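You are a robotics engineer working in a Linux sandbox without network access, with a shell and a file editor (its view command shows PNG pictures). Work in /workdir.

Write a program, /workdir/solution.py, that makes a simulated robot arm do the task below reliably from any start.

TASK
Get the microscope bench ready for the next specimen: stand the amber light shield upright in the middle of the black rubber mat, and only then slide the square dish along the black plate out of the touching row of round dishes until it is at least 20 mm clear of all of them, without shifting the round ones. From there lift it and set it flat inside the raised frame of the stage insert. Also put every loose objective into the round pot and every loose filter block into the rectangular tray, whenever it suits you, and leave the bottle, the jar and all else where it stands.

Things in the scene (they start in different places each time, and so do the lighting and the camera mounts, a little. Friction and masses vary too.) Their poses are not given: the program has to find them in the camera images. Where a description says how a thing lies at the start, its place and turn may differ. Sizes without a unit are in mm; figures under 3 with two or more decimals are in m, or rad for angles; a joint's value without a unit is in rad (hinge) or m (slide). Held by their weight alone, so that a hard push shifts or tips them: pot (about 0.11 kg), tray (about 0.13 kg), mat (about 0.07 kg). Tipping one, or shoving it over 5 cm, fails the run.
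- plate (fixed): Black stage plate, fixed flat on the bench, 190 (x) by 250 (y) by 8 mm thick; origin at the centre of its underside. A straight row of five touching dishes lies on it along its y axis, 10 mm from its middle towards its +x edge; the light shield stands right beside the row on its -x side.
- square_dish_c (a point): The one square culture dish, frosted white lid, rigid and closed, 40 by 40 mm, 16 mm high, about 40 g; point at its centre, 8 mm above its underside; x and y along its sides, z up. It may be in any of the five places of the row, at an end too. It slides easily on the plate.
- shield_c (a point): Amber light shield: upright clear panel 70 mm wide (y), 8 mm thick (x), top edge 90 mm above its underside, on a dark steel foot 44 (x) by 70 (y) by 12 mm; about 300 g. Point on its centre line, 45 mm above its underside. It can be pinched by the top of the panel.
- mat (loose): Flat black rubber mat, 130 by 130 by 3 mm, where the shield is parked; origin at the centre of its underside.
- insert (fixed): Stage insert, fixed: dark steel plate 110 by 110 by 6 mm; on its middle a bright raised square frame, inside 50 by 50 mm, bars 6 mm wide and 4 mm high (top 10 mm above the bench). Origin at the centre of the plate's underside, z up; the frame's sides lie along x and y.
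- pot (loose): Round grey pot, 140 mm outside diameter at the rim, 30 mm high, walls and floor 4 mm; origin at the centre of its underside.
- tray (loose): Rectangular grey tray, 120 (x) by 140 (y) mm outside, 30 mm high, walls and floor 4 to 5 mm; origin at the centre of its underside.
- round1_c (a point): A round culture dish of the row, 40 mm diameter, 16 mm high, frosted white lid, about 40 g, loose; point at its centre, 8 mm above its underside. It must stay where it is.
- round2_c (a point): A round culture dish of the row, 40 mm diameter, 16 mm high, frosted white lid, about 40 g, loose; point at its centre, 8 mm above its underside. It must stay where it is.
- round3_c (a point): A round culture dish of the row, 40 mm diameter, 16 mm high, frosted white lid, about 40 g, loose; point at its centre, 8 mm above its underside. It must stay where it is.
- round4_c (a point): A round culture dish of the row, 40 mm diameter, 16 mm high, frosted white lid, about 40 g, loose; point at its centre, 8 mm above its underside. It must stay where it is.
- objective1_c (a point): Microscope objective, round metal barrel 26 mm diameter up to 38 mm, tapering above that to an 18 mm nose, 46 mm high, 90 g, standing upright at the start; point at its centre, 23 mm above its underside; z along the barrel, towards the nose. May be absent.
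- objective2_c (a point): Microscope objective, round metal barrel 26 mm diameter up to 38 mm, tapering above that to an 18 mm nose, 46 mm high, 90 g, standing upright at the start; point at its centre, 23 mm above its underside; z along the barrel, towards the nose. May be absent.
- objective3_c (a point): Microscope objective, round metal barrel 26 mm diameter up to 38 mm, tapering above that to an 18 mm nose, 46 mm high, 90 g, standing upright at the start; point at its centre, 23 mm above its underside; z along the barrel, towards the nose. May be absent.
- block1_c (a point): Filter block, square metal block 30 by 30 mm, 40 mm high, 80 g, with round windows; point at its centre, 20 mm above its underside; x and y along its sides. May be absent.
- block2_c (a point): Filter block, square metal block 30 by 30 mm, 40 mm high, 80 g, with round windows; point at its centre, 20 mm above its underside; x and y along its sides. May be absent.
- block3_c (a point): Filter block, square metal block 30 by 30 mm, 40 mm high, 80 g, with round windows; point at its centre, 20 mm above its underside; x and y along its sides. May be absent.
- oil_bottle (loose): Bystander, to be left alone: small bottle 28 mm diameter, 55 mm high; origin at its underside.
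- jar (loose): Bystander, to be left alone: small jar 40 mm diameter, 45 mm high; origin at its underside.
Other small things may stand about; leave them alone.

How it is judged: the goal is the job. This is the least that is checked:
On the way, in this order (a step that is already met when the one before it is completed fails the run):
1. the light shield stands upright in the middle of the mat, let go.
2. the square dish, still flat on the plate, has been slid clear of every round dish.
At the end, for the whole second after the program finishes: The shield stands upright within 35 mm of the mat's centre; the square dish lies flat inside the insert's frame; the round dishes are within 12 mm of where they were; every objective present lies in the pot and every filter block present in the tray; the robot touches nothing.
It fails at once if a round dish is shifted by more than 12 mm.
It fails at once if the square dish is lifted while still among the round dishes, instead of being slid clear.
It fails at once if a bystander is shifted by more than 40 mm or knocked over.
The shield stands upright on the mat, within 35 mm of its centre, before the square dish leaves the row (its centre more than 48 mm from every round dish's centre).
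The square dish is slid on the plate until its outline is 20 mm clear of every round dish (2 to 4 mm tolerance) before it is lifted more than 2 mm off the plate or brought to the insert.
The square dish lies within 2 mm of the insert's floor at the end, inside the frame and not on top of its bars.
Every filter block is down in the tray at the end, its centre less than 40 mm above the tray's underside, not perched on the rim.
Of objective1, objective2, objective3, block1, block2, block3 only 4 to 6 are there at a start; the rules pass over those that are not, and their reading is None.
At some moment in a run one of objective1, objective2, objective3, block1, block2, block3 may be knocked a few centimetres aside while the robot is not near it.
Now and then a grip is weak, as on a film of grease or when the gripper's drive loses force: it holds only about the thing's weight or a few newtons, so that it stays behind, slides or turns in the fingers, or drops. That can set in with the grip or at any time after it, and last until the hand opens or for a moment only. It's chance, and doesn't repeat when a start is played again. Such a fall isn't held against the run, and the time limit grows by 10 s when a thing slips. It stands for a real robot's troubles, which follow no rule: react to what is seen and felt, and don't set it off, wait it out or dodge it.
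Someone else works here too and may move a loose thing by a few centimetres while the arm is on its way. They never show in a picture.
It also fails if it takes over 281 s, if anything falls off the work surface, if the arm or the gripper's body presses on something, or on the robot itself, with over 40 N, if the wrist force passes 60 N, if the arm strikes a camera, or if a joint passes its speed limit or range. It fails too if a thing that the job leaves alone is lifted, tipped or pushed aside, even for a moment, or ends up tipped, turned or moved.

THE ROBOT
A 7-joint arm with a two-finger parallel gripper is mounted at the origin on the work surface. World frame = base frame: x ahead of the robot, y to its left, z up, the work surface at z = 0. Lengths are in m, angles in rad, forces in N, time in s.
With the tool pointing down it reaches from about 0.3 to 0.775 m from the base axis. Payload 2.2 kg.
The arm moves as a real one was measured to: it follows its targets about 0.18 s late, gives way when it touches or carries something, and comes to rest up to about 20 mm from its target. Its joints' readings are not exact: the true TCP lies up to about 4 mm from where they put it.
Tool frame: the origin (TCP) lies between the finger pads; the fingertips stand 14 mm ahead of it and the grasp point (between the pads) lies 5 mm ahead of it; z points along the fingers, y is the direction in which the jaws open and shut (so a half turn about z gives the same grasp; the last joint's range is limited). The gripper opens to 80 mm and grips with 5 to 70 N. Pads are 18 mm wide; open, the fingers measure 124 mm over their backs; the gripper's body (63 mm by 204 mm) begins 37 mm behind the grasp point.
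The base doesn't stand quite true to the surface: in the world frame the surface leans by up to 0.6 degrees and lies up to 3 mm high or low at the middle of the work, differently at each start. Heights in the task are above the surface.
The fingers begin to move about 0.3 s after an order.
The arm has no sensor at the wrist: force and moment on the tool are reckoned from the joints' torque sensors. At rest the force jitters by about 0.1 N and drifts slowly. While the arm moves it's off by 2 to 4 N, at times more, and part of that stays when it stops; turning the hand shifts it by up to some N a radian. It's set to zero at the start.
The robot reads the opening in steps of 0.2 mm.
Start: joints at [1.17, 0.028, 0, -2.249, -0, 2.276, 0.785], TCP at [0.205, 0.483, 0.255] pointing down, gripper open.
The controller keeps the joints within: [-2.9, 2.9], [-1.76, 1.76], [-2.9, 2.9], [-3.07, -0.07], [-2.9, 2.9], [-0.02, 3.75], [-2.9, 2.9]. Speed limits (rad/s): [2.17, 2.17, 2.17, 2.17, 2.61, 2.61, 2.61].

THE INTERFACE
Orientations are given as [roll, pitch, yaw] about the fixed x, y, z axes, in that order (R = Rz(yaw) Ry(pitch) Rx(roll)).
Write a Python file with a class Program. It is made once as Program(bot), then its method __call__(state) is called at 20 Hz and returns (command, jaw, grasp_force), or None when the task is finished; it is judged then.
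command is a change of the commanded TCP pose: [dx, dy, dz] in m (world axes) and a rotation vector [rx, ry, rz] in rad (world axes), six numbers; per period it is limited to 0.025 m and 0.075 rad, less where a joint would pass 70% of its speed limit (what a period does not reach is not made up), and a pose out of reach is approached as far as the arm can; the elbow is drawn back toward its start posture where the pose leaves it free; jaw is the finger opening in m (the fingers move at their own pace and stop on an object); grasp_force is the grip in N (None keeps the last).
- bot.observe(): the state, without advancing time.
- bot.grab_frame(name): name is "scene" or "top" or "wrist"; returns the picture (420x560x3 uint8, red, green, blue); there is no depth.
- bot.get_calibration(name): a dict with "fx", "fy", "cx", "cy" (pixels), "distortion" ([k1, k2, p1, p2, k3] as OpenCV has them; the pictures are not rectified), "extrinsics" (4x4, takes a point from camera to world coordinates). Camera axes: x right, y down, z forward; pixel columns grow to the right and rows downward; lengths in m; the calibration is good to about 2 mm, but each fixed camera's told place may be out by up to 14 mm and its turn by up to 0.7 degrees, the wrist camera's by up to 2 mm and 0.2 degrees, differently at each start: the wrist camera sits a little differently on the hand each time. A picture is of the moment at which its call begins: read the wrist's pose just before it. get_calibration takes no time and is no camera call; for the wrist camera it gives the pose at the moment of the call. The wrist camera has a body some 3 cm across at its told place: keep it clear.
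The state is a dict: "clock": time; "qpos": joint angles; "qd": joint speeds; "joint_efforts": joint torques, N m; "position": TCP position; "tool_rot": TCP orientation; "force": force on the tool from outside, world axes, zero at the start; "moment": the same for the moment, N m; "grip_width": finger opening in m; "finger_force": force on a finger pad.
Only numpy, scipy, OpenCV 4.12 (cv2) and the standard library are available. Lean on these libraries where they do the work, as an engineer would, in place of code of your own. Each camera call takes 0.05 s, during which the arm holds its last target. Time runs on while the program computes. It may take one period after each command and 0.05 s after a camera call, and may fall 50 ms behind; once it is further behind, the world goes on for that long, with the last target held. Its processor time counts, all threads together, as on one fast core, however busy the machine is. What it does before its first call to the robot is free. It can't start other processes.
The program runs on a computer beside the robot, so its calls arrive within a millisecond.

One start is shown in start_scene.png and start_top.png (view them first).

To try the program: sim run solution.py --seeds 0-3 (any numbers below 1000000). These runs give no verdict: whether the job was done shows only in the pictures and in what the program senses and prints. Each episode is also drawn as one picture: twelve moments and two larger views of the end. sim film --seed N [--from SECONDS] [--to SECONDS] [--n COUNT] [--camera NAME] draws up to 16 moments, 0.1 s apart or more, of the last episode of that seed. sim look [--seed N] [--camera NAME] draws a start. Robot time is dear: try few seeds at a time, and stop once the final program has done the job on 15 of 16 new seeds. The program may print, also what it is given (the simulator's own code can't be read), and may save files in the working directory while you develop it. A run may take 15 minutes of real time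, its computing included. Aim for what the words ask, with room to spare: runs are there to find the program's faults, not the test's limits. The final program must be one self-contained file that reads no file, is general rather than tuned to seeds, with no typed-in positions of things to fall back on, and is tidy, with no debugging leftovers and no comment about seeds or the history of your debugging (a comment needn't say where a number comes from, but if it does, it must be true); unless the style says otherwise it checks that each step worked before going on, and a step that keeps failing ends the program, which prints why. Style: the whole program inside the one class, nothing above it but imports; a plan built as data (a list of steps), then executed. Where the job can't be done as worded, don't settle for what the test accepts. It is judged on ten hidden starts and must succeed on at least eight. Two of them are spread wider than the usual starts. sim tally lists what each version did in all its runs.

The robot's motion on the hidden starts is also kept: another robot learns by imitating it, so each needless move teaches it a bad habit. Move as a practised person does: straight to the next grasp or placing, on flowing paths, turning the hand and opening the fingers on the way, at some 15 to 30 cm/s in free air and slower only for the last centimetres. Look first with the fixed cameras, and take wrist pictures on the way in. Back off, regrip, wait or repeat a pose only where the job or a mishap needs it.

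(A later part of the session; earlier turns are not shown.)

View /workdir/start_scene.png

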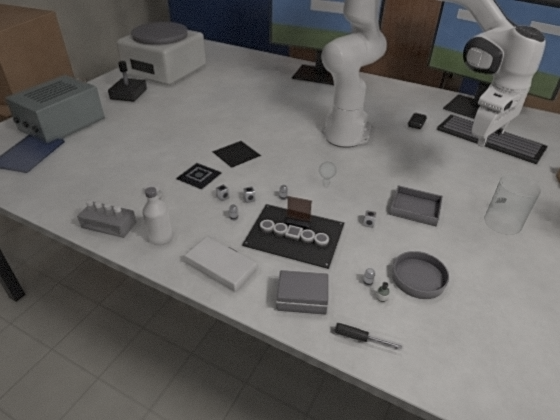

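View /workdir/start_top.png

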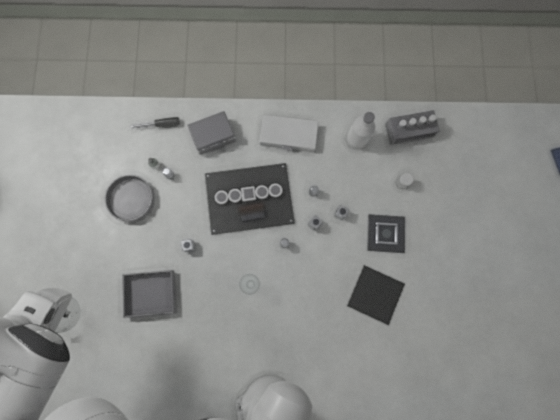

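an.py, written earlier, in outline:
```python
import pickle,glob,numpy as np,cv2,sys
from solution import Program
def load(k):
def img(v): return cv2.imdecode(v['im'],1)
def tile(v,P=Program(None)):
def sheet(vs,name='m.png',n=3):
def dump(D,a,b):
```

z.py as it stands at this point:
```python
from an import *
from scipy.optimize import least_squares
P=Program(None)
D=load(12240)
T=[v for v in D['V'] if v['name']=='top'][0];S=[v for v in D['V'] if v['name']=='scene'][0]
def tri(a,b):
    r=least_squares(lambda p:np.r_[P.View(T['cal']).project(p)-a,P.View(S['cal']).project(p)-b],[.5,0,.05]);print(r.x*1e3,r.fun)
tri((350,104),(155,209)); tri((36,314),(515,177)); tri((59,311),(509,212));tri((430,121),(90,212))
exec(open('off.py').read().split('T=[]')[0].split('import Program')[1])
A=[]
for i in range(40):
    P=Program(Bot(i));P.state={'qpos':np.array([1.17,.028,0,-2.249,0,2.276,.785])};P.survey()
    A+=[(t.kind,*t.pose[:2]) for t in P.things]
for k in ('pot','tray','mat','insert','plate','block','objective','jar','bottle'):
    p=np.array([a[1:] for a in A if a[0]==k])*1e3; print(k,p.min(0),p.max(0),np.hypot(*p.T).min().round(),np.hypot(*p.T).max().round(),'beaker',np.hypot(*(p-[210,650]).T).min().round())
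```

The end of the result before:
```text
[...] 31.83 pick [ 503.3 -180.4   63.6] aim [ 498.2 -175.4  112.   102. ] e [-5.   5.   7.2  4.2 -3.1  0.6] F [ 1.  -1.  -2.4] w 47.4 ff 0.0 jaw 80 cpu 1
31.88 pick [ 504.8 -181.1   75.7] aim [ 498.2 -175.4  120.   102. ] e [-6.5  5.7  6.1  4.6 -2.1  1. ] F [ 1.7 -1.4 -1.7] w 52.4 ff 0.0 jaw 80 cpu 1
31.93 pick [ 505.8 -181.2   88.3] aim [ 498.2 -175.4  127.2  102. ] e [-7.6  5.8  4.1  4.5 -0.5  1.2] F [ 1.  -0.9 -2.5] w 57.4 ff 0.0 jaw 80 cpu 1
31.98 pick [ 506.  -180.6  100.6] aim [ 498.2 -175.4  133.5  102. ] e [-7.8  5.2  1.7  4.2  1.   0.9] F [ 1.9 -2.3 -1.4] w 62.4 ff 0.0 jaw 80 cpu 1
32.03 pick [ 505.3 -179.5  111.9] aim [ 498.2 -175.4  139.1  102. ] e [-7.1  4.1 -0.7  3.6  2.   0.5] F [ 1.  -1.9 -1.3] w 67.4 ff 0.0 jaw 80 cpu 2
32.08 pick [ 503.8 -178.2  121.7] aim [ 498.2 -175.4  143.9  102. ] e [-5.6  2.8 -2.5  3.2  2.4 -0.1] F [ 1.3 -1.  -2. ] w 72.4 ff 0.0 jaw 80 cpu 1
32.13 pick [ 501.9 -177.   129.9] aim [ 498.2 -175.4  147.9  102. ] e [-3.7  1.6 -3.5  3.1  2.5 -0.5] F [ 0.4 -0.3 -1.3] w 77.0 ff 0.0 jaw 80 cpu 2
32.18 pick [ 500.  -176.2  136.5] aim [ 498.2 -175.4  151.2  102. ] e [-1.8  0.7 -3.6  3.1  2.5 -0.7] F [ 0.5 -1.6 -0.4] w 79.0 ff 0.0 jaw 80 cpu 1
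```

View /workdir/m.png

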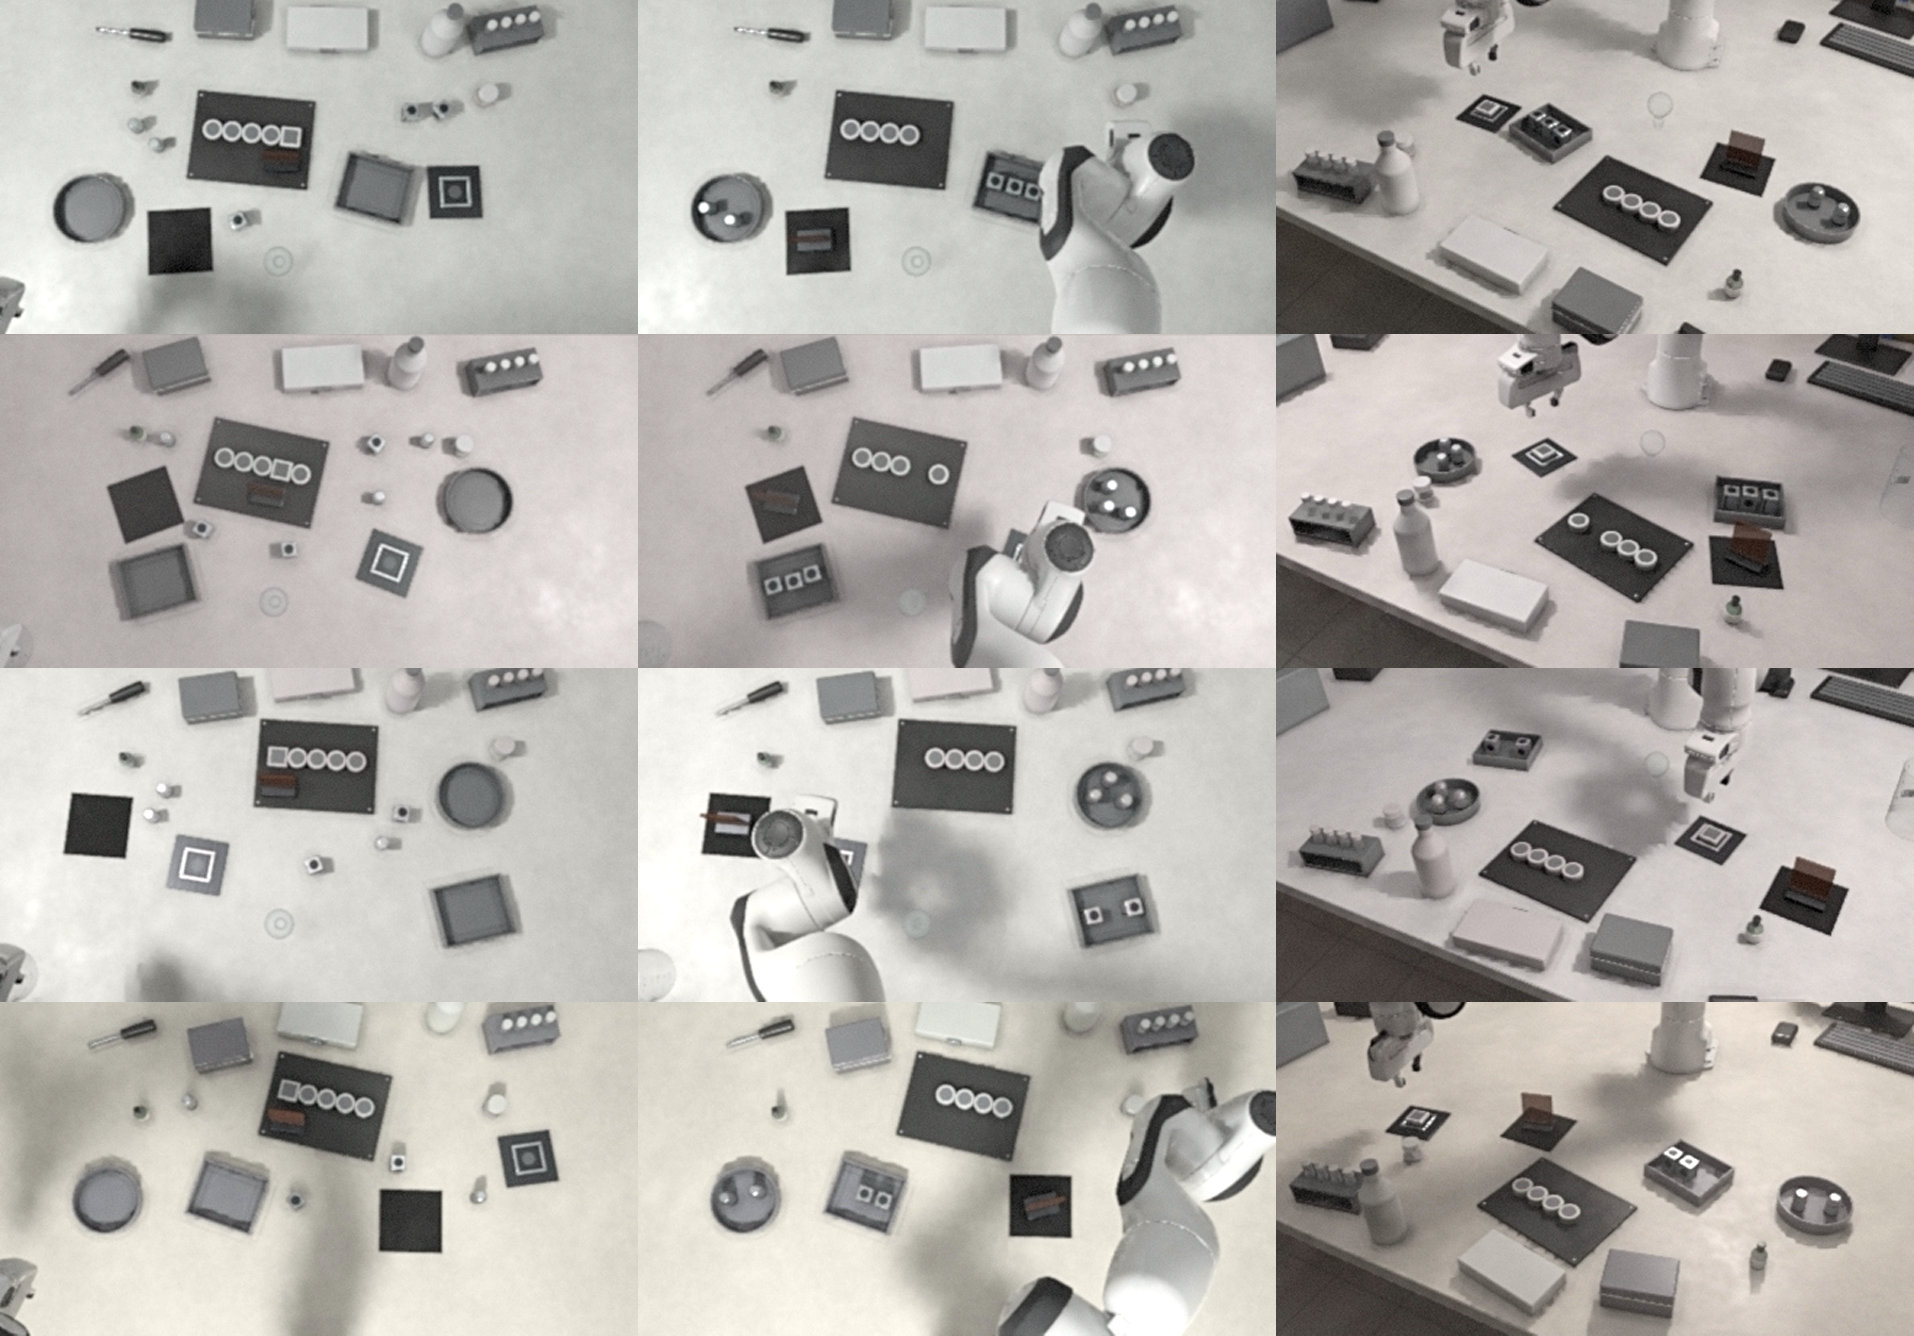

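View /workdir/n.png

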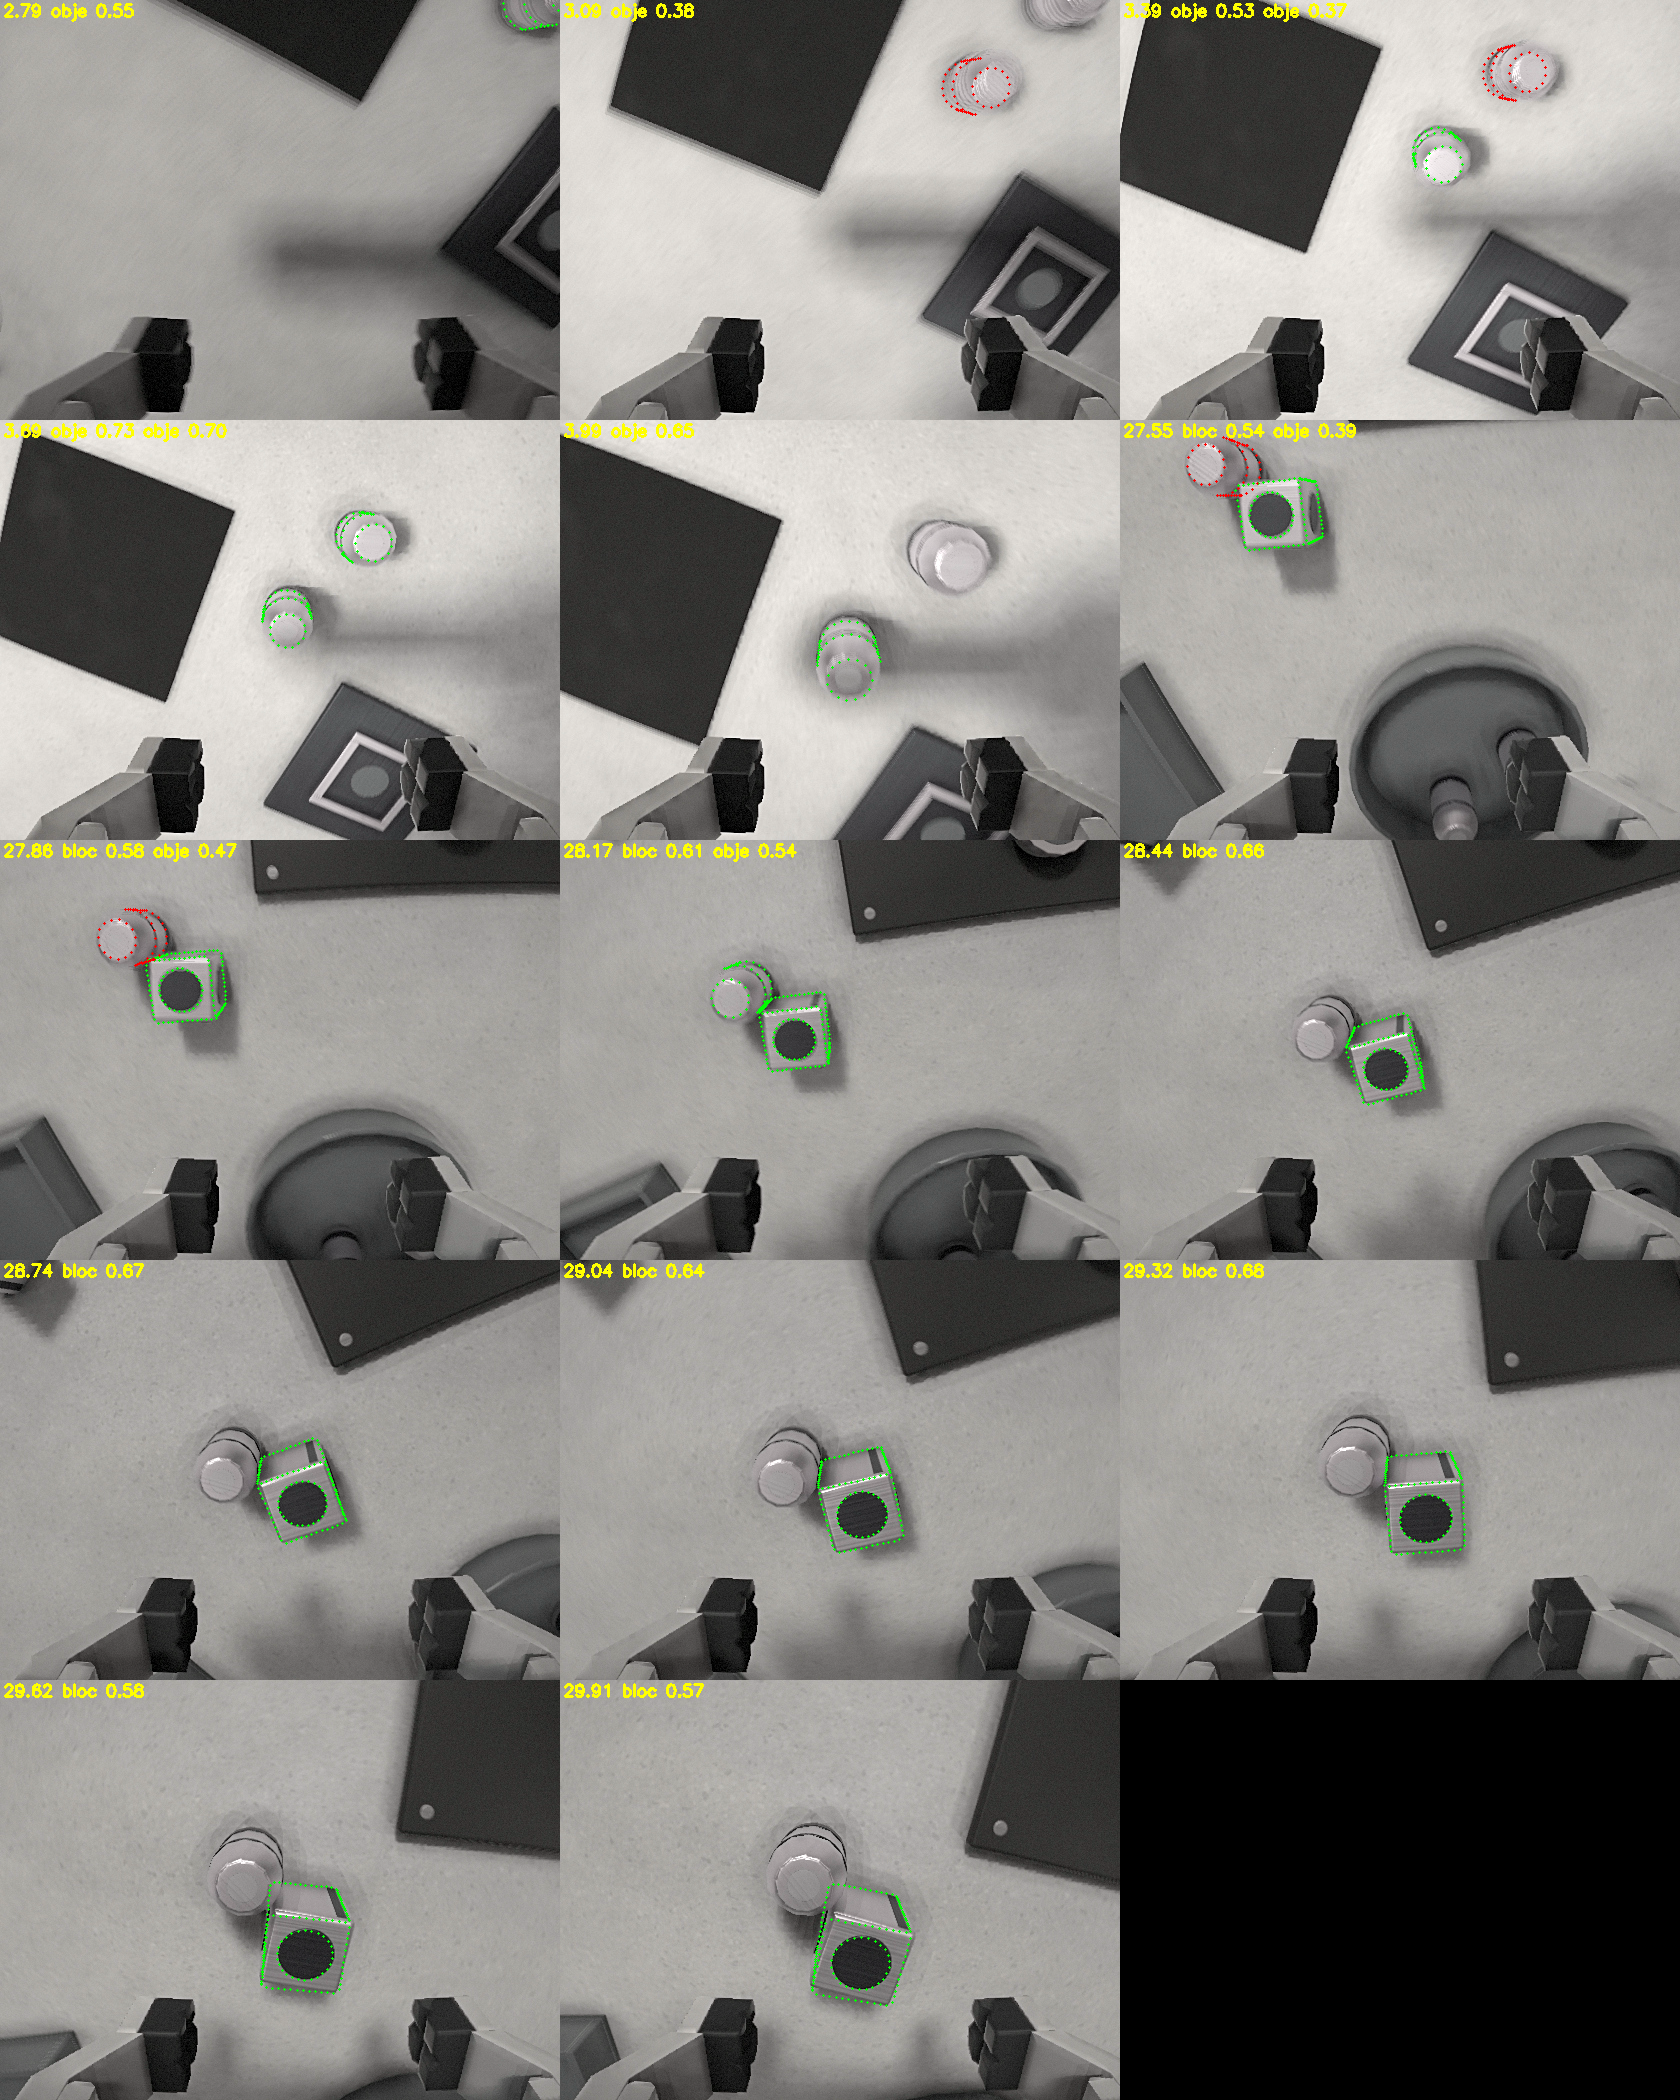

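```bash
cd /workdir && python3 -c "
from an import *
for k in (6389,6391,6392,6394):
    D=load(k); F=np.array([np.linalg.norm(l[0]['force']) for l in D['L']]); t=np.array([l[0]['clock'] for l in D['L']]); print(k,[(round(float(a),2),round(float(b))) for a,b in zip(t[F>11],F[F>11])])
D=load(6392);F=np.array([np.linalg.norm(l[0]['force']) for l in D['L']]);t=D['L'][F.argmax()][0]['clock'];dump(D,t-.8,t+.4)
D=load(6389); dump(D,45.3,48.8)"
cat > pl.py <<'E'
from an import *
import sys
W,H=1800,330;T=[]
for k in sys.argv[1:]:
    D=load(k);L=D['L'];t=np.array([l[0]['clock'] for l in L]);p=np.array([l[0]['position'] for l in L]);v=np.linalg.norm(np.diff(p,axis=0),axis=1)/np.diff(t)
    yaw=np.array([l[1][3] for l in L]);w=np.array([l[0]['grip_width'] for l in L])
    im=np.full((H,W,3),255,np.uint8);X=t/max(t[-1],60)*W
    for y in(.1,.2,.3):cv2.line(im,(0,int(H-y*900)),(W,int(H-y*900)),(220,220,220))
    for s in range(0,int(t[-1]),5):cv2.putText(im,str(s),(int(s/max(t[-1],60)*W),12),0,.4,(0,0,0))
    for y,c in((p[:,2],(255,0,0)),(np.r_[0,v],(0,0,255)),(w,(0,160,0)),(.18+yaw*.04,(150,150,150))):cv2.polylines(im,[np.int32(np.c_[X,H-y*900])],False,c,1,cv2.LINE_AA)
    T.append(im)
cv2.imwrite('m.png',np.vstack(T))
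E
python3 pl.py 6389 6391 6392 6394
```

View /workdir/m.png

```text
6389 [(7.6, 17), (14.65, 25), (14.75, 14), (14.95, 12), (35.58, 23), (45.98, 27), (51.48, 34), (51.58, 17)]
6391 [(16.34, 18), (54.16, 19)]
6392 [(18.06, 27), (25.96, 16), (37.63, 22), (44.95, 16), (60.36, 27)]
6394 [(8.83, 14), (17.03, 17), (32.04, 13), (37.96, 23)]
59.56 plac [442.3 226.7  35.6] aim [442.9 227.3  25.5  77. ] e [ 0.5  0.6 -0.8 -2.9  1.4 -0.4] F [-0.7 -1.6  1.1] w 39.7 ff 30.0 jaw 0.0 cpu 1
59.61 plac [442.9 227.1  32.5] aim [442.9 227.3  23.9  77. ] e [-0.   0.2 -0.3 -2.2  0.4 -0.4] F [-1.  -1.5  0.3] w 39.7 ff 30.0 jaw 0.0 cpu 0
59.66 plac [443.1 227.4  29.7] aim [442.9 227.3  22.4  77. ] e [-0.2 -0.1  0.1 -1.4 -0.8 -0.6] F [-1.7 -1.8 -0.5] w 39.7 ff 30.0 jaw 0.0 cpu 2
59.71 plac [443.2 227.6  27.3] aim [442.9 227.3  21.2  77. ] e [-0.3 -0.3  0.4 -1.  -1.5 -0.8] F [-1.8 -2.1 -0.5] w 39.7 ff 30.0 jaw 0.0 cpu 1
59.76 plac [443.8 227.9  26.4] aim [442.9 227.3  20.1  77. ] e [-0.8 -0.7 -0.7 -1.9  0.6 -1. ] F [-2.1 -1.9  0.4] w 39.7 ff 30.0 jaw 0.0 cpu 1
59.81 plac [444.3 228.1  26.3] aim [442.9 227.3  19.3  77. ] e [-1.3 -0.9 -2.3 -2.4  2.2 -1.1] F [-3.1 -2.6  3.3] w 39.7 ff 30.0 jaw 0.0 cpu 1
59.86 plac [444.5 228.2  26.4] aim [442.9 227.3  18.6  77. ] e [-1.6 -1.  -3.8 -2.7  3.2 -1.1] F [-2.9 -2.5  2.3] w 39.7 ff 30.0 jaw 0.0 cpu 1
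59.91 plac [444.5 228.2  26.3] aim [442.9 227.3  18.1  77. ] e [-1.6 -0.9 -5.  -2.5  3.3 -1.2] F [-3.3 -2.6  4.7] w 39.7 ff 30.0 jaw 0.0 cpu 1
59.96 rele [444.5 228.2  26.3] aim [442.9 227.3  26.3  77. ] e [-1.6 -0.9 -5.  -2.5  3.3 -1.2] F [-3.7 -2.8  6.5] w 39.7 ff 30.0 jaw 54 cpu 0
60.01 rele [444.5 228.2  26.2] aim [442.9 227.3  26.2  77. ] e [-1.6 -0.9 -5.  -2.5  3.3 -1.2] F [-4.  -2.9  8. ] w 39.7 ff 30.0 jaw 54 cpu 0
60.06 rele [444.6 228.2  26.2] aim [442.9 227.3  26.2  77. ] e [-1.6 -0.9 -5.  -2.5  3.3 -1.2] F [-4.2 -2.9  8.5] w 39.7 ff 30.0 jaw 54 cpu 0
60.11 rele [444.6 228.3  26.2] aim [442.9 227.3  26.2  77. ] e [-1.6 -0.9 -5.  -2.5  3.3 -1.2] F [-4.3 -3.   8.6] w 39.7 ff 30.0 jaw 54 cpu 0
60.16 rele [444.7 228.3  26.2] aim [442.9 227.3  26.2  77. ] e [-1.6 -0.9 -5.  -2.5  3.3 -1.2] F [-4.4 -3.1  8.8] w 39.7 ff 30.0 jaw 54 cpu 0
60.21 rele [444.7 228.3  26.2] aim [442.9 227.3  26.2  77. ] e [-1.6 -0.9 -5.  -2.5  3.3 -1.2] F [-4.2 -3.   8.6] w 39.7 ff 30.0 jaw 54 cpu 0
60.26 rele [444.7 228.3  26.3] aim [442.9 227.3  26.3  77. ] e [-1.6 -0.9 -5.  -2.5  3.3 -1.2] F [-4.3 -3.   8.6] w 39.7 ff 30.0 jaw 54 cpu 0
60.31 rele [444.4 228.1  25.6] aim [443.  227.3  28.2  77. ] e [-1.5 -0.8  0.7 -1.2  4.3 -2. ] F [-1.7 -2.3 -0.3] w 42.0 ff 0.0 jaw 54 cpu 2
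60.36 rele [443.2 228.2  24.7] aim [443.3 227.5  32.2  77. ] e [-0.3 -0.9  1.6 -0.4  2.7 -1.8] F [-17.2  -8.4  19.3] w 45.9 ff 10.2 jaw 54 cpu 1
60.41 rele [442.2 228.7  24.8] aim [443.7 227.7  38.2  77. ] e [ 0.7 -1.4  1.4  0.2  2.1 -1.9] F [-2.3 -1.8  1.1] w 50.4 ff 1.6 jaw 54 cpu 0
60.46 rele [441.4 228.8  25.4] aim [444.  227.9  46.2  77. ] e [ 1.5 -1.5  0.9  1.8 -0.8 -2.7] F [-0.6 -1.4 -2.2] w 52.7 ff 0.0 jaw 54 cpu 1
60.51 rele [441.8 228.6  26.9] aim [444.2 228.   54.4  77. ] e [ 1.2 -1.2  1.2  3.1 -2.1 -2.1] F [-1.  -1.8 -3.3] w 53.6 ff 0.0 jaw 54 cpu 0
60.56 rele [442.7 228.1  29.5] aim [444.3 228.   61.7  77. ] e [ 0.6 -0.6  2.4  4.5 -3.3 -0.8] F [-2.1 -1.7 -4.1] w 53.8 ff 0.0 jaw 54 cpu 0
60.66 rele [445.6 227.4  38.9] aim [444.3 228.   80.9  77. ] e [-1.6  0.4  6.5  5.9 -2.6  2.3] F [-2.3 -1.5 -2.9] w 54.0 ff 0.0 jaw 54 cpu 53
60.71 rele [447.3 227.5  45. ] aim [444.3 228.   90.   77. ] e [-3.1  0.5  8.5  6.1 -1.   3.3] F [-2.1 -0.6 -2.7] w 54.0 ff 0.0 jaw 54 cpu 1
60.76 rele [448.8 227.8  51.3] aim [444.3 228.   98.2  77. ] e [-4.5  0.2  9.7  6.1  1.   3.8] F [-2.6 -0.8 -1.9] w 54.0 ff 0.0 jaw 54 cpu 2
45.33 pick [574.4  35.5  26.1] aim [574.2  36.3  25.5  82.1] e [-0.1  0.8 -0.6  2.6 -1.5 -2.4] F [-0.  -1.6  0.6] w 47.2 ff 0.0 jaw 0.0 cpu 1
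45.38 pick [574.4  35.7  26.1] aim [574.2  36.3  26.1  82.1] e [-0.1  0.8 -0.6  2.6 -1.5 -2.4] F [-0.  -1.7  0.6] w 42.4 ff 0.0 jaw 0.0 cpu 0
45.43 slid [574.4  35.9  26.1] aim [572.4  35.9  26.1  82.1] e [-0.1  0.8  0.   3.  -1.2 -3.1] F [-0.2 -1.8  0.5] w 39.7 ff 30.0 jaw 0.0 cpu 1
45.48 slid [574.4  35.9  26.1] aim [570.1  35.9  26.1  82.1] e [-0.1  0.7  0.   3.1 -1.2 -3.1] F [-0.2 -1.9  0.7] w 39.7 ff 30.0 jaw 0.0 cpu 0
45.53 slid [574.5  35.9  26.1] aim [567.9  36.   26.1  82.1] e [-0.1  0.6 -0.   3.1 -0.8 -2.4] F [-0.4 -1.9  0.2] w 39.7 ff 30.0 jaw 0.0 cpu 0
45.58 slid [574.9  36.   26.2] aim [565.6  36.   26.1  82.1] e [-0.3  0.5 -0.   2.7  2.3  0.1] F [ 0.1 -1.9 -0. ] w 39.7 ff 30.0 jaw 0.0 cpu 1
45.63 slid [575.2  36.1  26.2] aim [563.4  36.1  26.1  82.1] e [-1.1 -0.2 -0.   2.6  5.8  2.2] F [-1.2 -2.1  2. ] w 39.7 ff 30.0 jaw 0.0 cpu 0
45.68 slid [575.4  36.1  26.2] aim [561.1  36.1  26.1  82.1] e [-2.  -0.5 -0.   2.6  7.8  3. ] F [-0.2 -2.   0.3] w 39.7 ff 30.0 jaw 0.0 cpu 0
45.73 slid [575.   36.3  25.9] aim [558.9  36.1  26.1  82.1] e [-2.8 -0.6  0.   2.6  8.2  3. ] F [ 0.5 -2.3  1.4] w 40.0 ff 13.8 jaw 0.0 cpu 1
45.78 slid [574.4  36.3  25.4] aim [556.6  36.2  26.1  82.1] e [-3.4 -0.7  0.   2.5  8.2  2.8] F [ 1.3 -2.5  1.4] w 40.0 ff 12.6 jaw 0.0 cpu 0
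45.83 slid [573.2  36.4  24.5] aim [554.4  36.2  26.1  82.1] e [-3.8 -0.7  0.   2.3  7.7  2.7] F [ 1.6 -2.3  1.7] w 40.0 ff 12.5 jaw 0.0 cpu 0
45.88 slid [571.5  36.4  23.3] aim [552.1  36.2  26.1  82.1] e [-4.1 -0.7  0.   1.9  6.9  2.9] F [ 2.2 -1.3  2. ] w 40.0 ff 12.5 jaw 0.0 cpu 1
45.93 slid [569.4  36.4  22. ] aim [549.9  36.3  26.1  82.1] e [-4.1 -0.7  0.   1.4  5.9  3.2] F [ 1.4 -1.6  2. ] w 40.0 ff 12.5 jaw 0.0 cpu 0
45.98 slid [567.   36.4  20.7] aim [547.6  36.3  26.1  82.1] e [-4.  -0.7  0.   0.9  4.8  3.5] F [-2.8 -1.9 26.9] w 40.0 ff 29.3 jaw 0.0 cpu 1
46.03 slid [565.2  36.5  21. ] aim [545.4  36.4  26.1  82.1] e [-4.2 -0.7  0.   0.5  6.1  3.6] F [ 1.1 -2.1  0.6] w 40.0 ff 11.6 jaw 0.0 cpu 2
46.08 slid [562.3  36.5  20.9] aim [543.1  36.4  26.1  82.1] e [-4.  -0.6  0.   0.5  4.6  3.4] F [ 0.6 -1.7  0.7] w 40.0 ff 10.3 jaw 0.0 cpu 1
46.13 slid [559.3  36.5  20.8] aim [540.9  36.4  26.1  82.1] e [-3.7 -0.5  0.   0.8  3.4  3. ] F [ 0.2 -2.1  2.2] w 40.0 ff 11.6 jaw 0.0 cpu 2
46.18 slid [556.3  36.5  20.8] aim [538.6  36.5  26.1  82.1] e [-3.4 -0.5  0.   1.   2.4  2.6] F [ 1.3 -1.4  2.4] w 40.0 ff 11.7 jaw 0.0 cpu 1
46.23 slid [553.3  36.6  20.8] aim [534.6  36.6  26.1  82.1] e [-3.1 -0.5  0.   0.9  1.9  2.4] F [ 1.2 -1.8  2.8] w 40.0 ff 12.1 jaw 0.0 cpu 0
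46.28 slid [550.3  36.7  20.8] aim [530.6  36.6  26.1  82.1] e [-2.8 -0.7  0.   0.7  1.9  2.5] F [ 0.9 -1.5  3.1] w 40.0 ff 12.3 jaw 0.0 cpu 2
46.33 slid [547.3  36.8  20.8] aim [526.8  36.7  26.1  82.1] e [-2.5 -0.7  0.   0.4  1.8  2.7] F [ 1.8 -1.8  3.5] w 40.0 ff 12.6 jaw 0.0 cpu 1
46.38 slid [543.6  36.8  20.7] aim [523.4  36.8  26.1  82.1] e [-1.9 -0.7  0.   0.3  2.5  2.9] F [ 1.3 -2.5  3.6] w 40.0 ff 12.5 jaw 0.0 cpu 0
46.43 slid [539.6  36.8  20.8] aim [520.4  36.8  26.1  82.1] e [-1.8 -0.6  0.   0.4  2.5  2.5] F [ 1.7 -2.8  2.7] w 40.0 ff 12.4 jaw 0.0 cpu 1
46.48 slid [535.6  36.8  20.8] aim [517.8  36.9  26.1  82.1] e [-1.8 -0.4  0.   0.7  1.7  2.1] F [ 1.7 -2.6  2.5] w 40.0 ff 12.4 jaw 0.0 cpu 2
46.53 slid [531.9  36.9  20.8] aim [515.6  36.9  26.1  82.1] e [-1.9 -0.4  0.   0.9  0.6  1.7] F [ 1.8 -2.2  2. ] w 40.0 ff 12.4 jaw 0.0 cpu 0
46.58 slid [528.4  36.9  20.8] aim [513.7  36.9  26.1  82.1] e [-1.9 -0.4  0.   0.7 -0.4  1.8] F [ 2.  -2.4  1.7] w 40.0 ff 12.4 jaw 0.0 cpu 0
46.63 slid [525.2  37.   20.8] aim [512.2  36.9  26.1  82.1] e [-1.8 -0.4  0.   0.2 -0.8  2.1] F [ 1.1 -1.9  1.6] w 40.0 ff 12.4 jaw 0.0 cpu 0
46.68 slid [522.2  37.   20.8] aim [511.   37.   26.1  82.1] e [-1.6 -0.3  0.  -0.2 -0.9  2.4] F [ 1.  -2.8  1.6] w 40.0 ff 12.5 jaw 0.0 cpu 0
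46.73 slid [519.4  36.9  20.8] aim [510.1  37.   26.1  82.1] e [-1.4 -0.1  0.  -0.4 -0.7  2.3] F [ 1.  -2.4  0.6] w 40.0 ff 12.5 jaw 0.0 cpu 1
46.78 slid [517.   36.8  20.8] aim [509.5  37.   26.1  82.1] e [-1.2  0.2  0.  -0.4 -0.7  2.2] F [ 1.3 -2.4  1.4] w 40.0 ff 12.4 jaw 0.0 cpu 2
46.83 plac [514.8  36.7  20.8] aim [510.4  36.9  24.9  82.1] e [-2.4  0.3  5.3 -0.3 -0.9  1.9] F [ 1.3 -1.9  2. ] w 40.0 ff 12.4 jaw 0.0 cpu 2
46.88 plac [513.   36.6  20.8] aim [512.   36.8  23.4  82.1] e [-1.8  0.3  5.3 -0.1 -1.3  1.6] F [ 1.6 -2.2  1.7] w 40.0 ff 12.5 jaw 0.0 cpu 1
46.93 plac [511.5  36.7  20.9] aim [512.8  36.8  21.5  82.1] e [-1.3  0.3  5.2  0.  -2.   1.2] F [ 1.8 -1.8  2. ] w 40.0 ff 12.5 jaw 0.0 cpu 0
46.98 plac [510.8  36.8  20.9] aim [513.4  36.8  19.8  82.1] e [-1.3  0.2  5.2  0.1 -2.8  1. ] F [ 1.6 -1.4  1.1] w 40.0 ff 12.8 jaw 0.0 cpu 0
47.03 plac [510.8  36.8  20.9] aim [513.9  36.7  18.3  82.1] e [-0.4  0.1  4.2  0.2 -2.9  0.9] F [ 2.  -1.7  2.1] w 40.0 ff 12.7 jaw 0.0 cpu 2
47.08 plac [510.8  36.8  20.9] aim [514.3  36.7  17.1  82.1] e [ 1.1  0.   2.7  0.4 -2.8  0.7] F [ 1.9 -1.8  2. ] w 40.0 ff 12.6 jaw 0.0 cpu 1
47.13 plac [510.8  36.8  20.9] aim [514.5  36.7  16.   82.1] e [ 1.9 -0.   0.8  0.8 -2.6  0.5] F [ 1.9 -1.5  1.6] w 40.0 ff 12.5 jaw 0.0 cpu 1
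47.18 plac [510.8  36.8  20.9] aim [514.6  36.7  15.1  82.1] e [ 2.5 -0.  -0.9  1.  -2.5  0.4] F [ 1.9 -1.5  1.5] w 40.0 ff 12.4 jaw 0.0 cpu 0
47.23 plac [510.9  36.8  20.9] aim [514.7  36.7  14.4  82.1] e [ 3.  -0.1 -2.4  1.1 -2.4  0.8] F [ 1.9 -1.4  1.1] w 40.0 ff 12.3 jaw 0.0 cpu 0
47.28 plac [510.9  36.8  20.9] aim [514.8  36.7  13.9  82.1] e [ 3.3 -0.1 -3.7  1.  -2.2  1.6] F [ 1.9 -1.3  0.8] w 40.0 ff 12.3 jaw 0.0 cpu 1
47.33 plac [510.9  36.7  20.9] aim [514.8  36.7  13.5  82.1] e [ 3.5 -0.  -4.8  0.8 -2.1  2.4] F [ 1.8 -1.3  1.3] w 40.0 ff 12.7 jaw 0.0 cpu 2
47.38 plac [511.1  36.6  20.8] aim [514.8  36.7  13.2  82.1] e [ 3.5  0.  -5.6  0.6 -1.2  3. ] F [ 1.6 -1.2  1.9] w 40.0 ff 12.8 jaw 0.0 cpu 0
47.43 plac [511.3  36.6  20.8] aim [514.8  36.7  13.1  82.1] e [ 3.3  0.1 -6.3  0.5  0.3  3.2] F [ 1.4 -1.   3. ] w 40.0 ff 12.8 jaw 0.0 cpu 0
47.48 plac [511.7  36.5  20.7] aim [514.8  36.7  13.   82.1] e [ 3.1  0.2 -6.7  0.3  2.2  3.3] F [ 1.1 -0.7  4.7] w 40.0 ff 13.1 jaw 0.0 cpu 0
47.53 plac [511.9  36.5  20.6] aim [514.8  36.7  20.6  82.1] e [ 3.1  0.2 -6.7  0.3  2.2  3.3] F [ 1.  -0.5  6.1] w 40.0 ff 12.8 jaw 52 cpu 0
47.58 plac [511.9  36.5  20.6] aim [514.8  36.7  20.6  82.1] e [ 3.1  0.2 -6.7  0.3  2.2  3.3] F [ 1.  -0.5  6.7] w 40.0 ff 12.8 jaw 52 cpu 0
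47.63 plac [511.9  36.5  20.6] aim [514.8  36.7  20.6  82.1] e [ 3.1  0.2 -6.7  0.3  2.2  3.3] F [ 0.9 -0.6  7.1] w 40.0 ff 12.6 jaw 52 cpu 0
47.68 plac [511.9  36.5  20.6] aim [514.8  36.7  20.6  82.1] e [ 3.1  0.2 -6.7  0.3  2.2  3.3] F [ 0.9 -0.5  7.3] w 40.0 ff 12.6 jaw 52 cpu 0
47.73 plac [511.9  36.5  20.6] aim [514.8  36.7  20.6  82.1] e [ 3.1  0.2 -6.7  0.3  2.2  3.3] F [ 0.8 -0.6  7.4] w 40.0 ff 12.5 jaw 52 cpu 0
47.78 plac [511.9  36.5  20.6] aim [514.8  36.7  20.6  82.1] e [ 3.1  0.2 -6.7  0.3  2.2  3.3] F [ 0.9 -0.6  7.6] w 40.0 ff 12.5 jaw 52 cpu 0
47.83 plac [511.9  36.5  20.6] aim [514.8  36.7  20.6  82.1] e [ 3.1  0.2 -6.7  0.3  2.2  3.3] F [ 0.8 -0.6  7.5] w 40.0 ff 12.5 jaw 52 cpu 0
47.88 plac [512.4  36.4  20.6] aim [514.   36.6  22.1  82.1] e [ 2.4  0.3 -0.   0.4  4.5  2.4] F [ 4.8 -1.   4.6] w 42.0 ff 2.5 jaw 0.0 cpu 3
47.93 plac [514.1  36.2  20.7] aim [513.4  36.5  23.3  82.1] e [ 0.7  0.4 -0.1  0.4  7.9  2.4] F [ 4.  -1.   4.4] w 46.1 ff 2.2 jaw 0.0 cpu 0
47.98 plac [515.9  36.   21. ] aim [513.   36.5  24.1  82.1] e [-1.1  0.7 -0.4  0.2 10.8  2.9] F [ 2.  -0.4  1.4] w 49.7 ff 0.6 jaw 0.0 cpu 0
48.03 plac [515.4  35.8  20.9] aim [512.7  36.5  24.8  82.1] e [-0.6  0.8 -0.3 -0.2  8.1  3.9] F [ 1.7 -0.6  1.8] w 51.3 ff 0.9 jaw 0.0 cpu 0
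48.08 plac [514.7  35.7  20.7] aim [512.6  36.4  25.2  82.1] e [-0.7  0.9  1.2 -0.4  4.3  4.5] F [ 2.4 -0.5  2.2] w 51.8 ff 1.1 jaw 0.0 cpu 0
48.13 plac [514.2  35.7  20.7] aim [512.5  36.4  25.5  82.1] e [-0.8  0.8  2.4 -0.4  1.7  4.4] F [ 1.9 -0.9  1.9] w 52.0 ff 0.8 jaw 0.0 cpu 1
48.18 plac [514.   35.8  20.8] aim [512.4  36.4  25.6  82.1] e [-1.   0.7  3.2 -0.3  0.6  3.7] F [ 1.6 -1.2  1.1] w 52.0 ff 0.5 jaw 0.0 cpu 0
48.23 plac [513.9  35.9  20.9] aim [512.4  36.4  25.7  82.1] e [-1.1  0.5  3.8 -0.1 -0.5  2.8] F [ 1.3 -1.1  0.5] w 49.9 ff 0.3 jaw 0.0 cpu 1
48.28 plac [513.6  36.2  21. ] aim [512.4  36.4  21.   82.1] e [-1.1  0.5  3.8 -0.1 -0.5  2.8] F [ 1.  -1.1  0.1] w 45.9 ff 0.0 jaw 0.0 cpu 0
48.33 plac [513.3  36.6  21.1] aim [512.4  36.4  21.1  82.1] e [-1.1  0.5  3.8 -0.1 -0.5  2.8] F [ 0.8 -1.4  0.3] w 41.1 ff 0.0 jaw 0.0 cpu 0
48.38 plac [513.1  37.1  21.3] aim [512.4  36.4  23.1  82.1] e [-0.6 -0.6 -0.2  0.2 -4.   1. ] F [ 0.9 -1.7 -0. ] w 39.7 ff 30.0 jaw 0.0 cpu 2
48.43 plac [512.9  37.4  21.6] aim [512.4  36.4  27.1  82.1] e [-0.5 -1.  -0.5 -0.  -4.1  0.8] F [ 1.  -1.9  0.1] w 39.7 ff 30.0 jaw 0.0 cpu 3
48.48 plac [512.7  37.6  21.7] aim [512.4  36.4  33.1  82.1] e [-0.3 -1.2 -0.6 -0.2 -4.3  1. ] F [ 1.1 -1.8  0.1] w 39.7 ff 30.0 jaw 0.0 cpu 5
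48.53 plac [512.4  37.6  21.8] aim [512.2  34.7  40.   82.5] e [ 0.  -1.1 -0.7 -0.7 -4.8  1.7] F [ 0.8 -1.9 -0.4] w 39.7 ff 30.0 jaw 0.0 cpu 3
48.58 plac [511.9  37.2  22.4] aim [511.6  31.2  47.9  83. ] e [ 0.5 -0.8  0.5 -1.  -7.   2. ] F [ 0.2 -1.6 -1. ] w 39.7 ff 30.0 jaw 0.0 cpu 4
48.63 plac [511.7  36.7  24.3] aim [510.8  25.9  56.5  83.5] e [ 0.7 -0.3  2.4 -0.7 -9.2 -0.3] F [-0.1 -0.8 -1.9] w 39.7 ff 30.0 jaw 0.0 cpu 3
48.68 plac [511.9  35.4  27.9] aim [509.7  18.7  65.8  83.9] e [  0.5   1.    4.6   0.8  -9.8 -12.8] F [ 0.4 -0.1 -1.1] w 39.7 ff 30.0 jaw 0.0 cpu 4
48.73 plac [512.4  33.1  33.1] aim [508.3   9.7  74.3  84.7] e [ -0.2   1.8   6.2   2.8  -9.  -19.5] F [-0.2  0.2 -2.2] w 39.7 ff 30.0 jaw 0.0 cpu 3
48.78 plac [513.   29.5  40.2] aim [506.7  -1.   81.8  86. ] e [ -1.3   2.    6.9   4.6  -7.8 -20.6] F [-0.6  0.3 -2.1] w 39.7 ff 30.0 jaw 0.0 cpu 3
```

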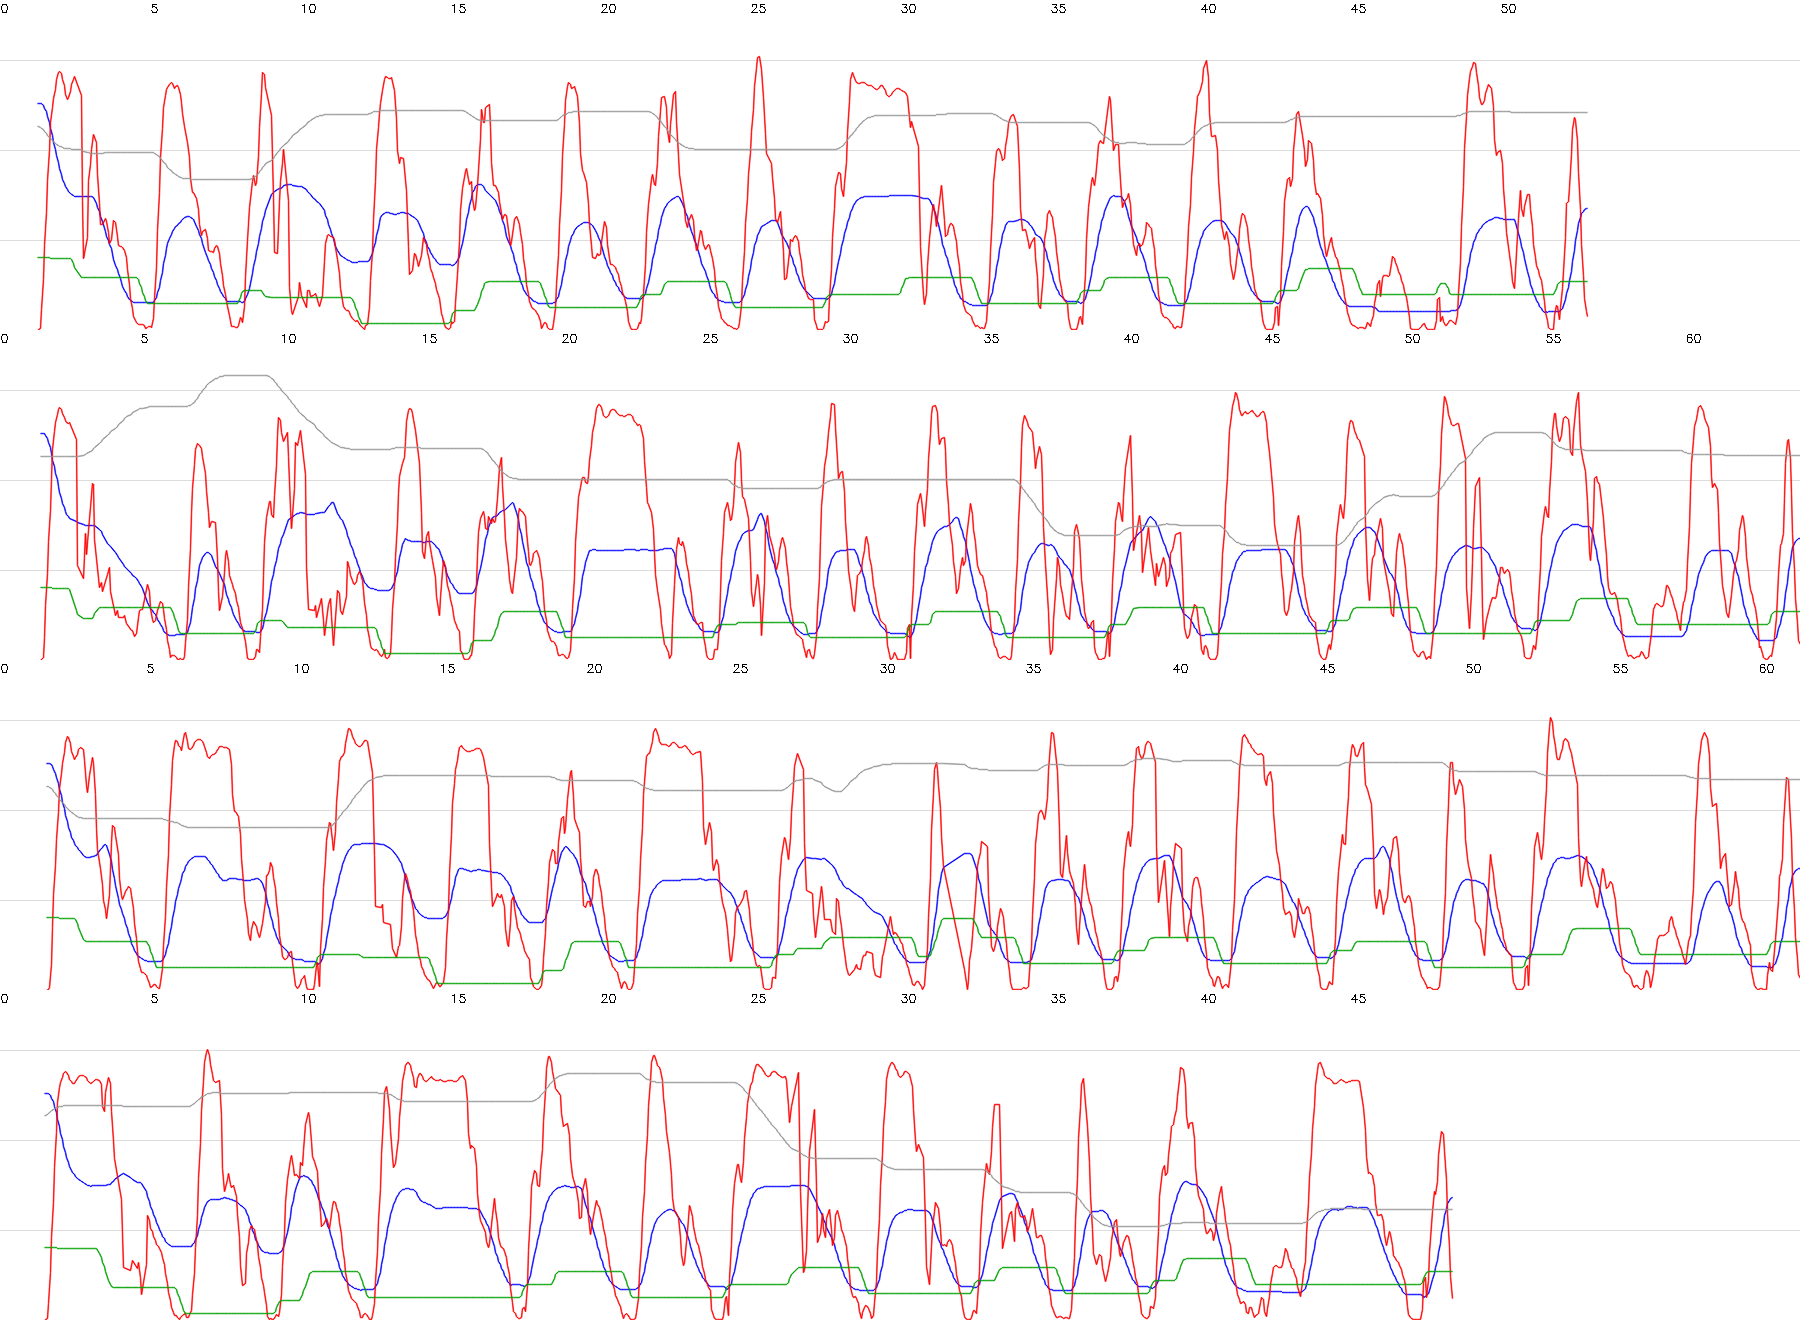

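```bash
cd /workdir && cat > z.py <<'E'
from an import *
import time
P=Program(None);R=[]
for k in (6389,6391,6392,6394,12240,12241,12242):
    D=load(k);c=np.array([l[5] for l in D['L']]);print(k,'cpu>.1',(c>.1).sum(),'>.06',(c>.06).sum(),'>.02',(c>.02).sum())
    for v in D['V']:
        if v['name']=='wrist':
            st=v['st'];P.state=st;P.aim=np.r_[st['position'],st['tool_rot'][2]]
            class B:
                observe=staticmethod(lambda:st);get_calibration=staticmethod(lambda n:v['cal']);grab_frame=staticmethod(lambda n:img(v))
            P.bot=B;w=P.wrist_view();sp=np.linalg.norm(st['qd'])
            for sh,q,p,p0,r,iv in v['fits']:
                if sh in P.FLOORS: continue
                s=p0.copy();s[2]=p[2]
                s=P.search([w],sh,s,P.grid(.004,.001),s[3:],shrink=2,count=70)[1];s,met,hold=P.refine(w,sh,s,z_doubt=.001)
                ql=(met+P.scores(w,sh,s,np.zeros((1,2)),1,70)[0])/2
                R.append((sh,ql+.5*hold,ql,q,P.apart(s,p)*1e3,iv,sp,k,st['clock']))
for sh in ('objective','block','shield','dish','round'):
    A=np.array([r[1:] for r in R if r[0]==sh]);ok=A[:,3]<2.5
    print(sh,len(A),'right local',np.percentile(A[ok,0],[5,25,50,75]).round(2).tolist(),'wrong local top',np.sort(A[~ok&(A[:,2]>.5),0])[-6:].round(2).tolist())
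    for a in A[~ok&(A[:,0]>.68)]:print('   ',a.round(2).tolist())
    v=A[A[:,4]>.85]
    for lo,hi in((0,.3),(.3,.7),(.7,1.1),(1.1,3)):
        m=(v[:,5]>=lo)&(v[:,5]<hi)
        if m.any():print('  speed',lo,m.sum(),np.percentile(v[m,2],[0,10,50]).round(2).tolist())
E
OMP_NUM_THREADS=1 python3 z.py
```

```text
6389 cpu>.1 18 >.06 26 >.02 69
6391 cpu>.1 43 >.06 57 >.02 92
6392 cpu>.1 32 >.06 46 >.02 78
6394 cpu>.1 19 >.06 28 >.02 58
12240 cpu>.1 17 >.06 26 >.02 82
12241 cpu>.1 18 >.06 33 >.02 86
12242 cpu>.1 19 >.06 30 >.02 74
objective 138 right local [0.55, 0.87, 1.06, 1.12] wrong local top [0.29, 0.32, 0.43, 0.45, 0.52, 0.67]
  speed 0 9 [0.62, 0.67, 0.7]
  speed 0.3 84 [0.34, 0.43, 0.7]
  speed 0.7 23 [0.38, 0.5, 0.68]
  speed 1.1 7 [0.44, 0.46, 0.7]
block 176 right local [0.7, 0.89, 0.99, 1.07] wrong local top [0.33, 0.43, 0.47, 0.52, 0.56, 0.65]
  speed 0 24 [0.46, 0.59, 0.7]
  speed 0.3 86 [0.42, 0.54, 0.67]
  speed 0.7 45 [0.48, 0.61, 0.68]
  speed 1.1 5 [0.52, 0.58, 0.7]
shield 42 right local [0.64, 0.81, 0.88, 0.95] wrong local top [0.34, 0.38, 0.64, 0.79, 0.84]
    [0.79, 0.57, 0.61, 2.81, 1.0, 0.39, 6392.0, 12.88]
    [0.84, 0.62, 0.64, 2.84, 1.0, 0.17, 12242.0, 5.18]
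  speed 0 13 [0.59, 0.59, 0.62]
  speed 0.3 12 [0.47, 0.58, 0.69]
  speed 0.7 7 [0.46, 0.52, 0.61]
dish 47 right local [0.86, 1.04, 1.21, 1.36] wrong local top [0.34, 0.35, 0.41, 0.86, 0.93]
    [0.93, 0.7, 0.71, 2.64, 1.0, 0.69, 6391.0, 56.36]
    [0.86, 0.75, 0.77, 3.64, 0.67, 1.18, 6394.0, 39.41]
  speed 0 5 [0.75, 0.77, 0.93]
  speed 0.3 28 [0.66, 0.73, 0.88]
  speed 0.7 5 [0.61, 0.72, 0.91]
  speed 1.1 3 [0.82, 0.82, 0.83]
round 50 right local [0.77, 1.17, 1.36, 1.42] wrong local top [0.06, 0.22, 0.24, 0.34]
  speed 0 1 [0.98, 0.98, 0.98]
  speed 0.3 21 [0.56, 0.61, 0.87]
  speed 0.7 22 [0.58, 0.62, 0.95]
  speed 1.1 6 [0.82, 0.85, 0.94]
```

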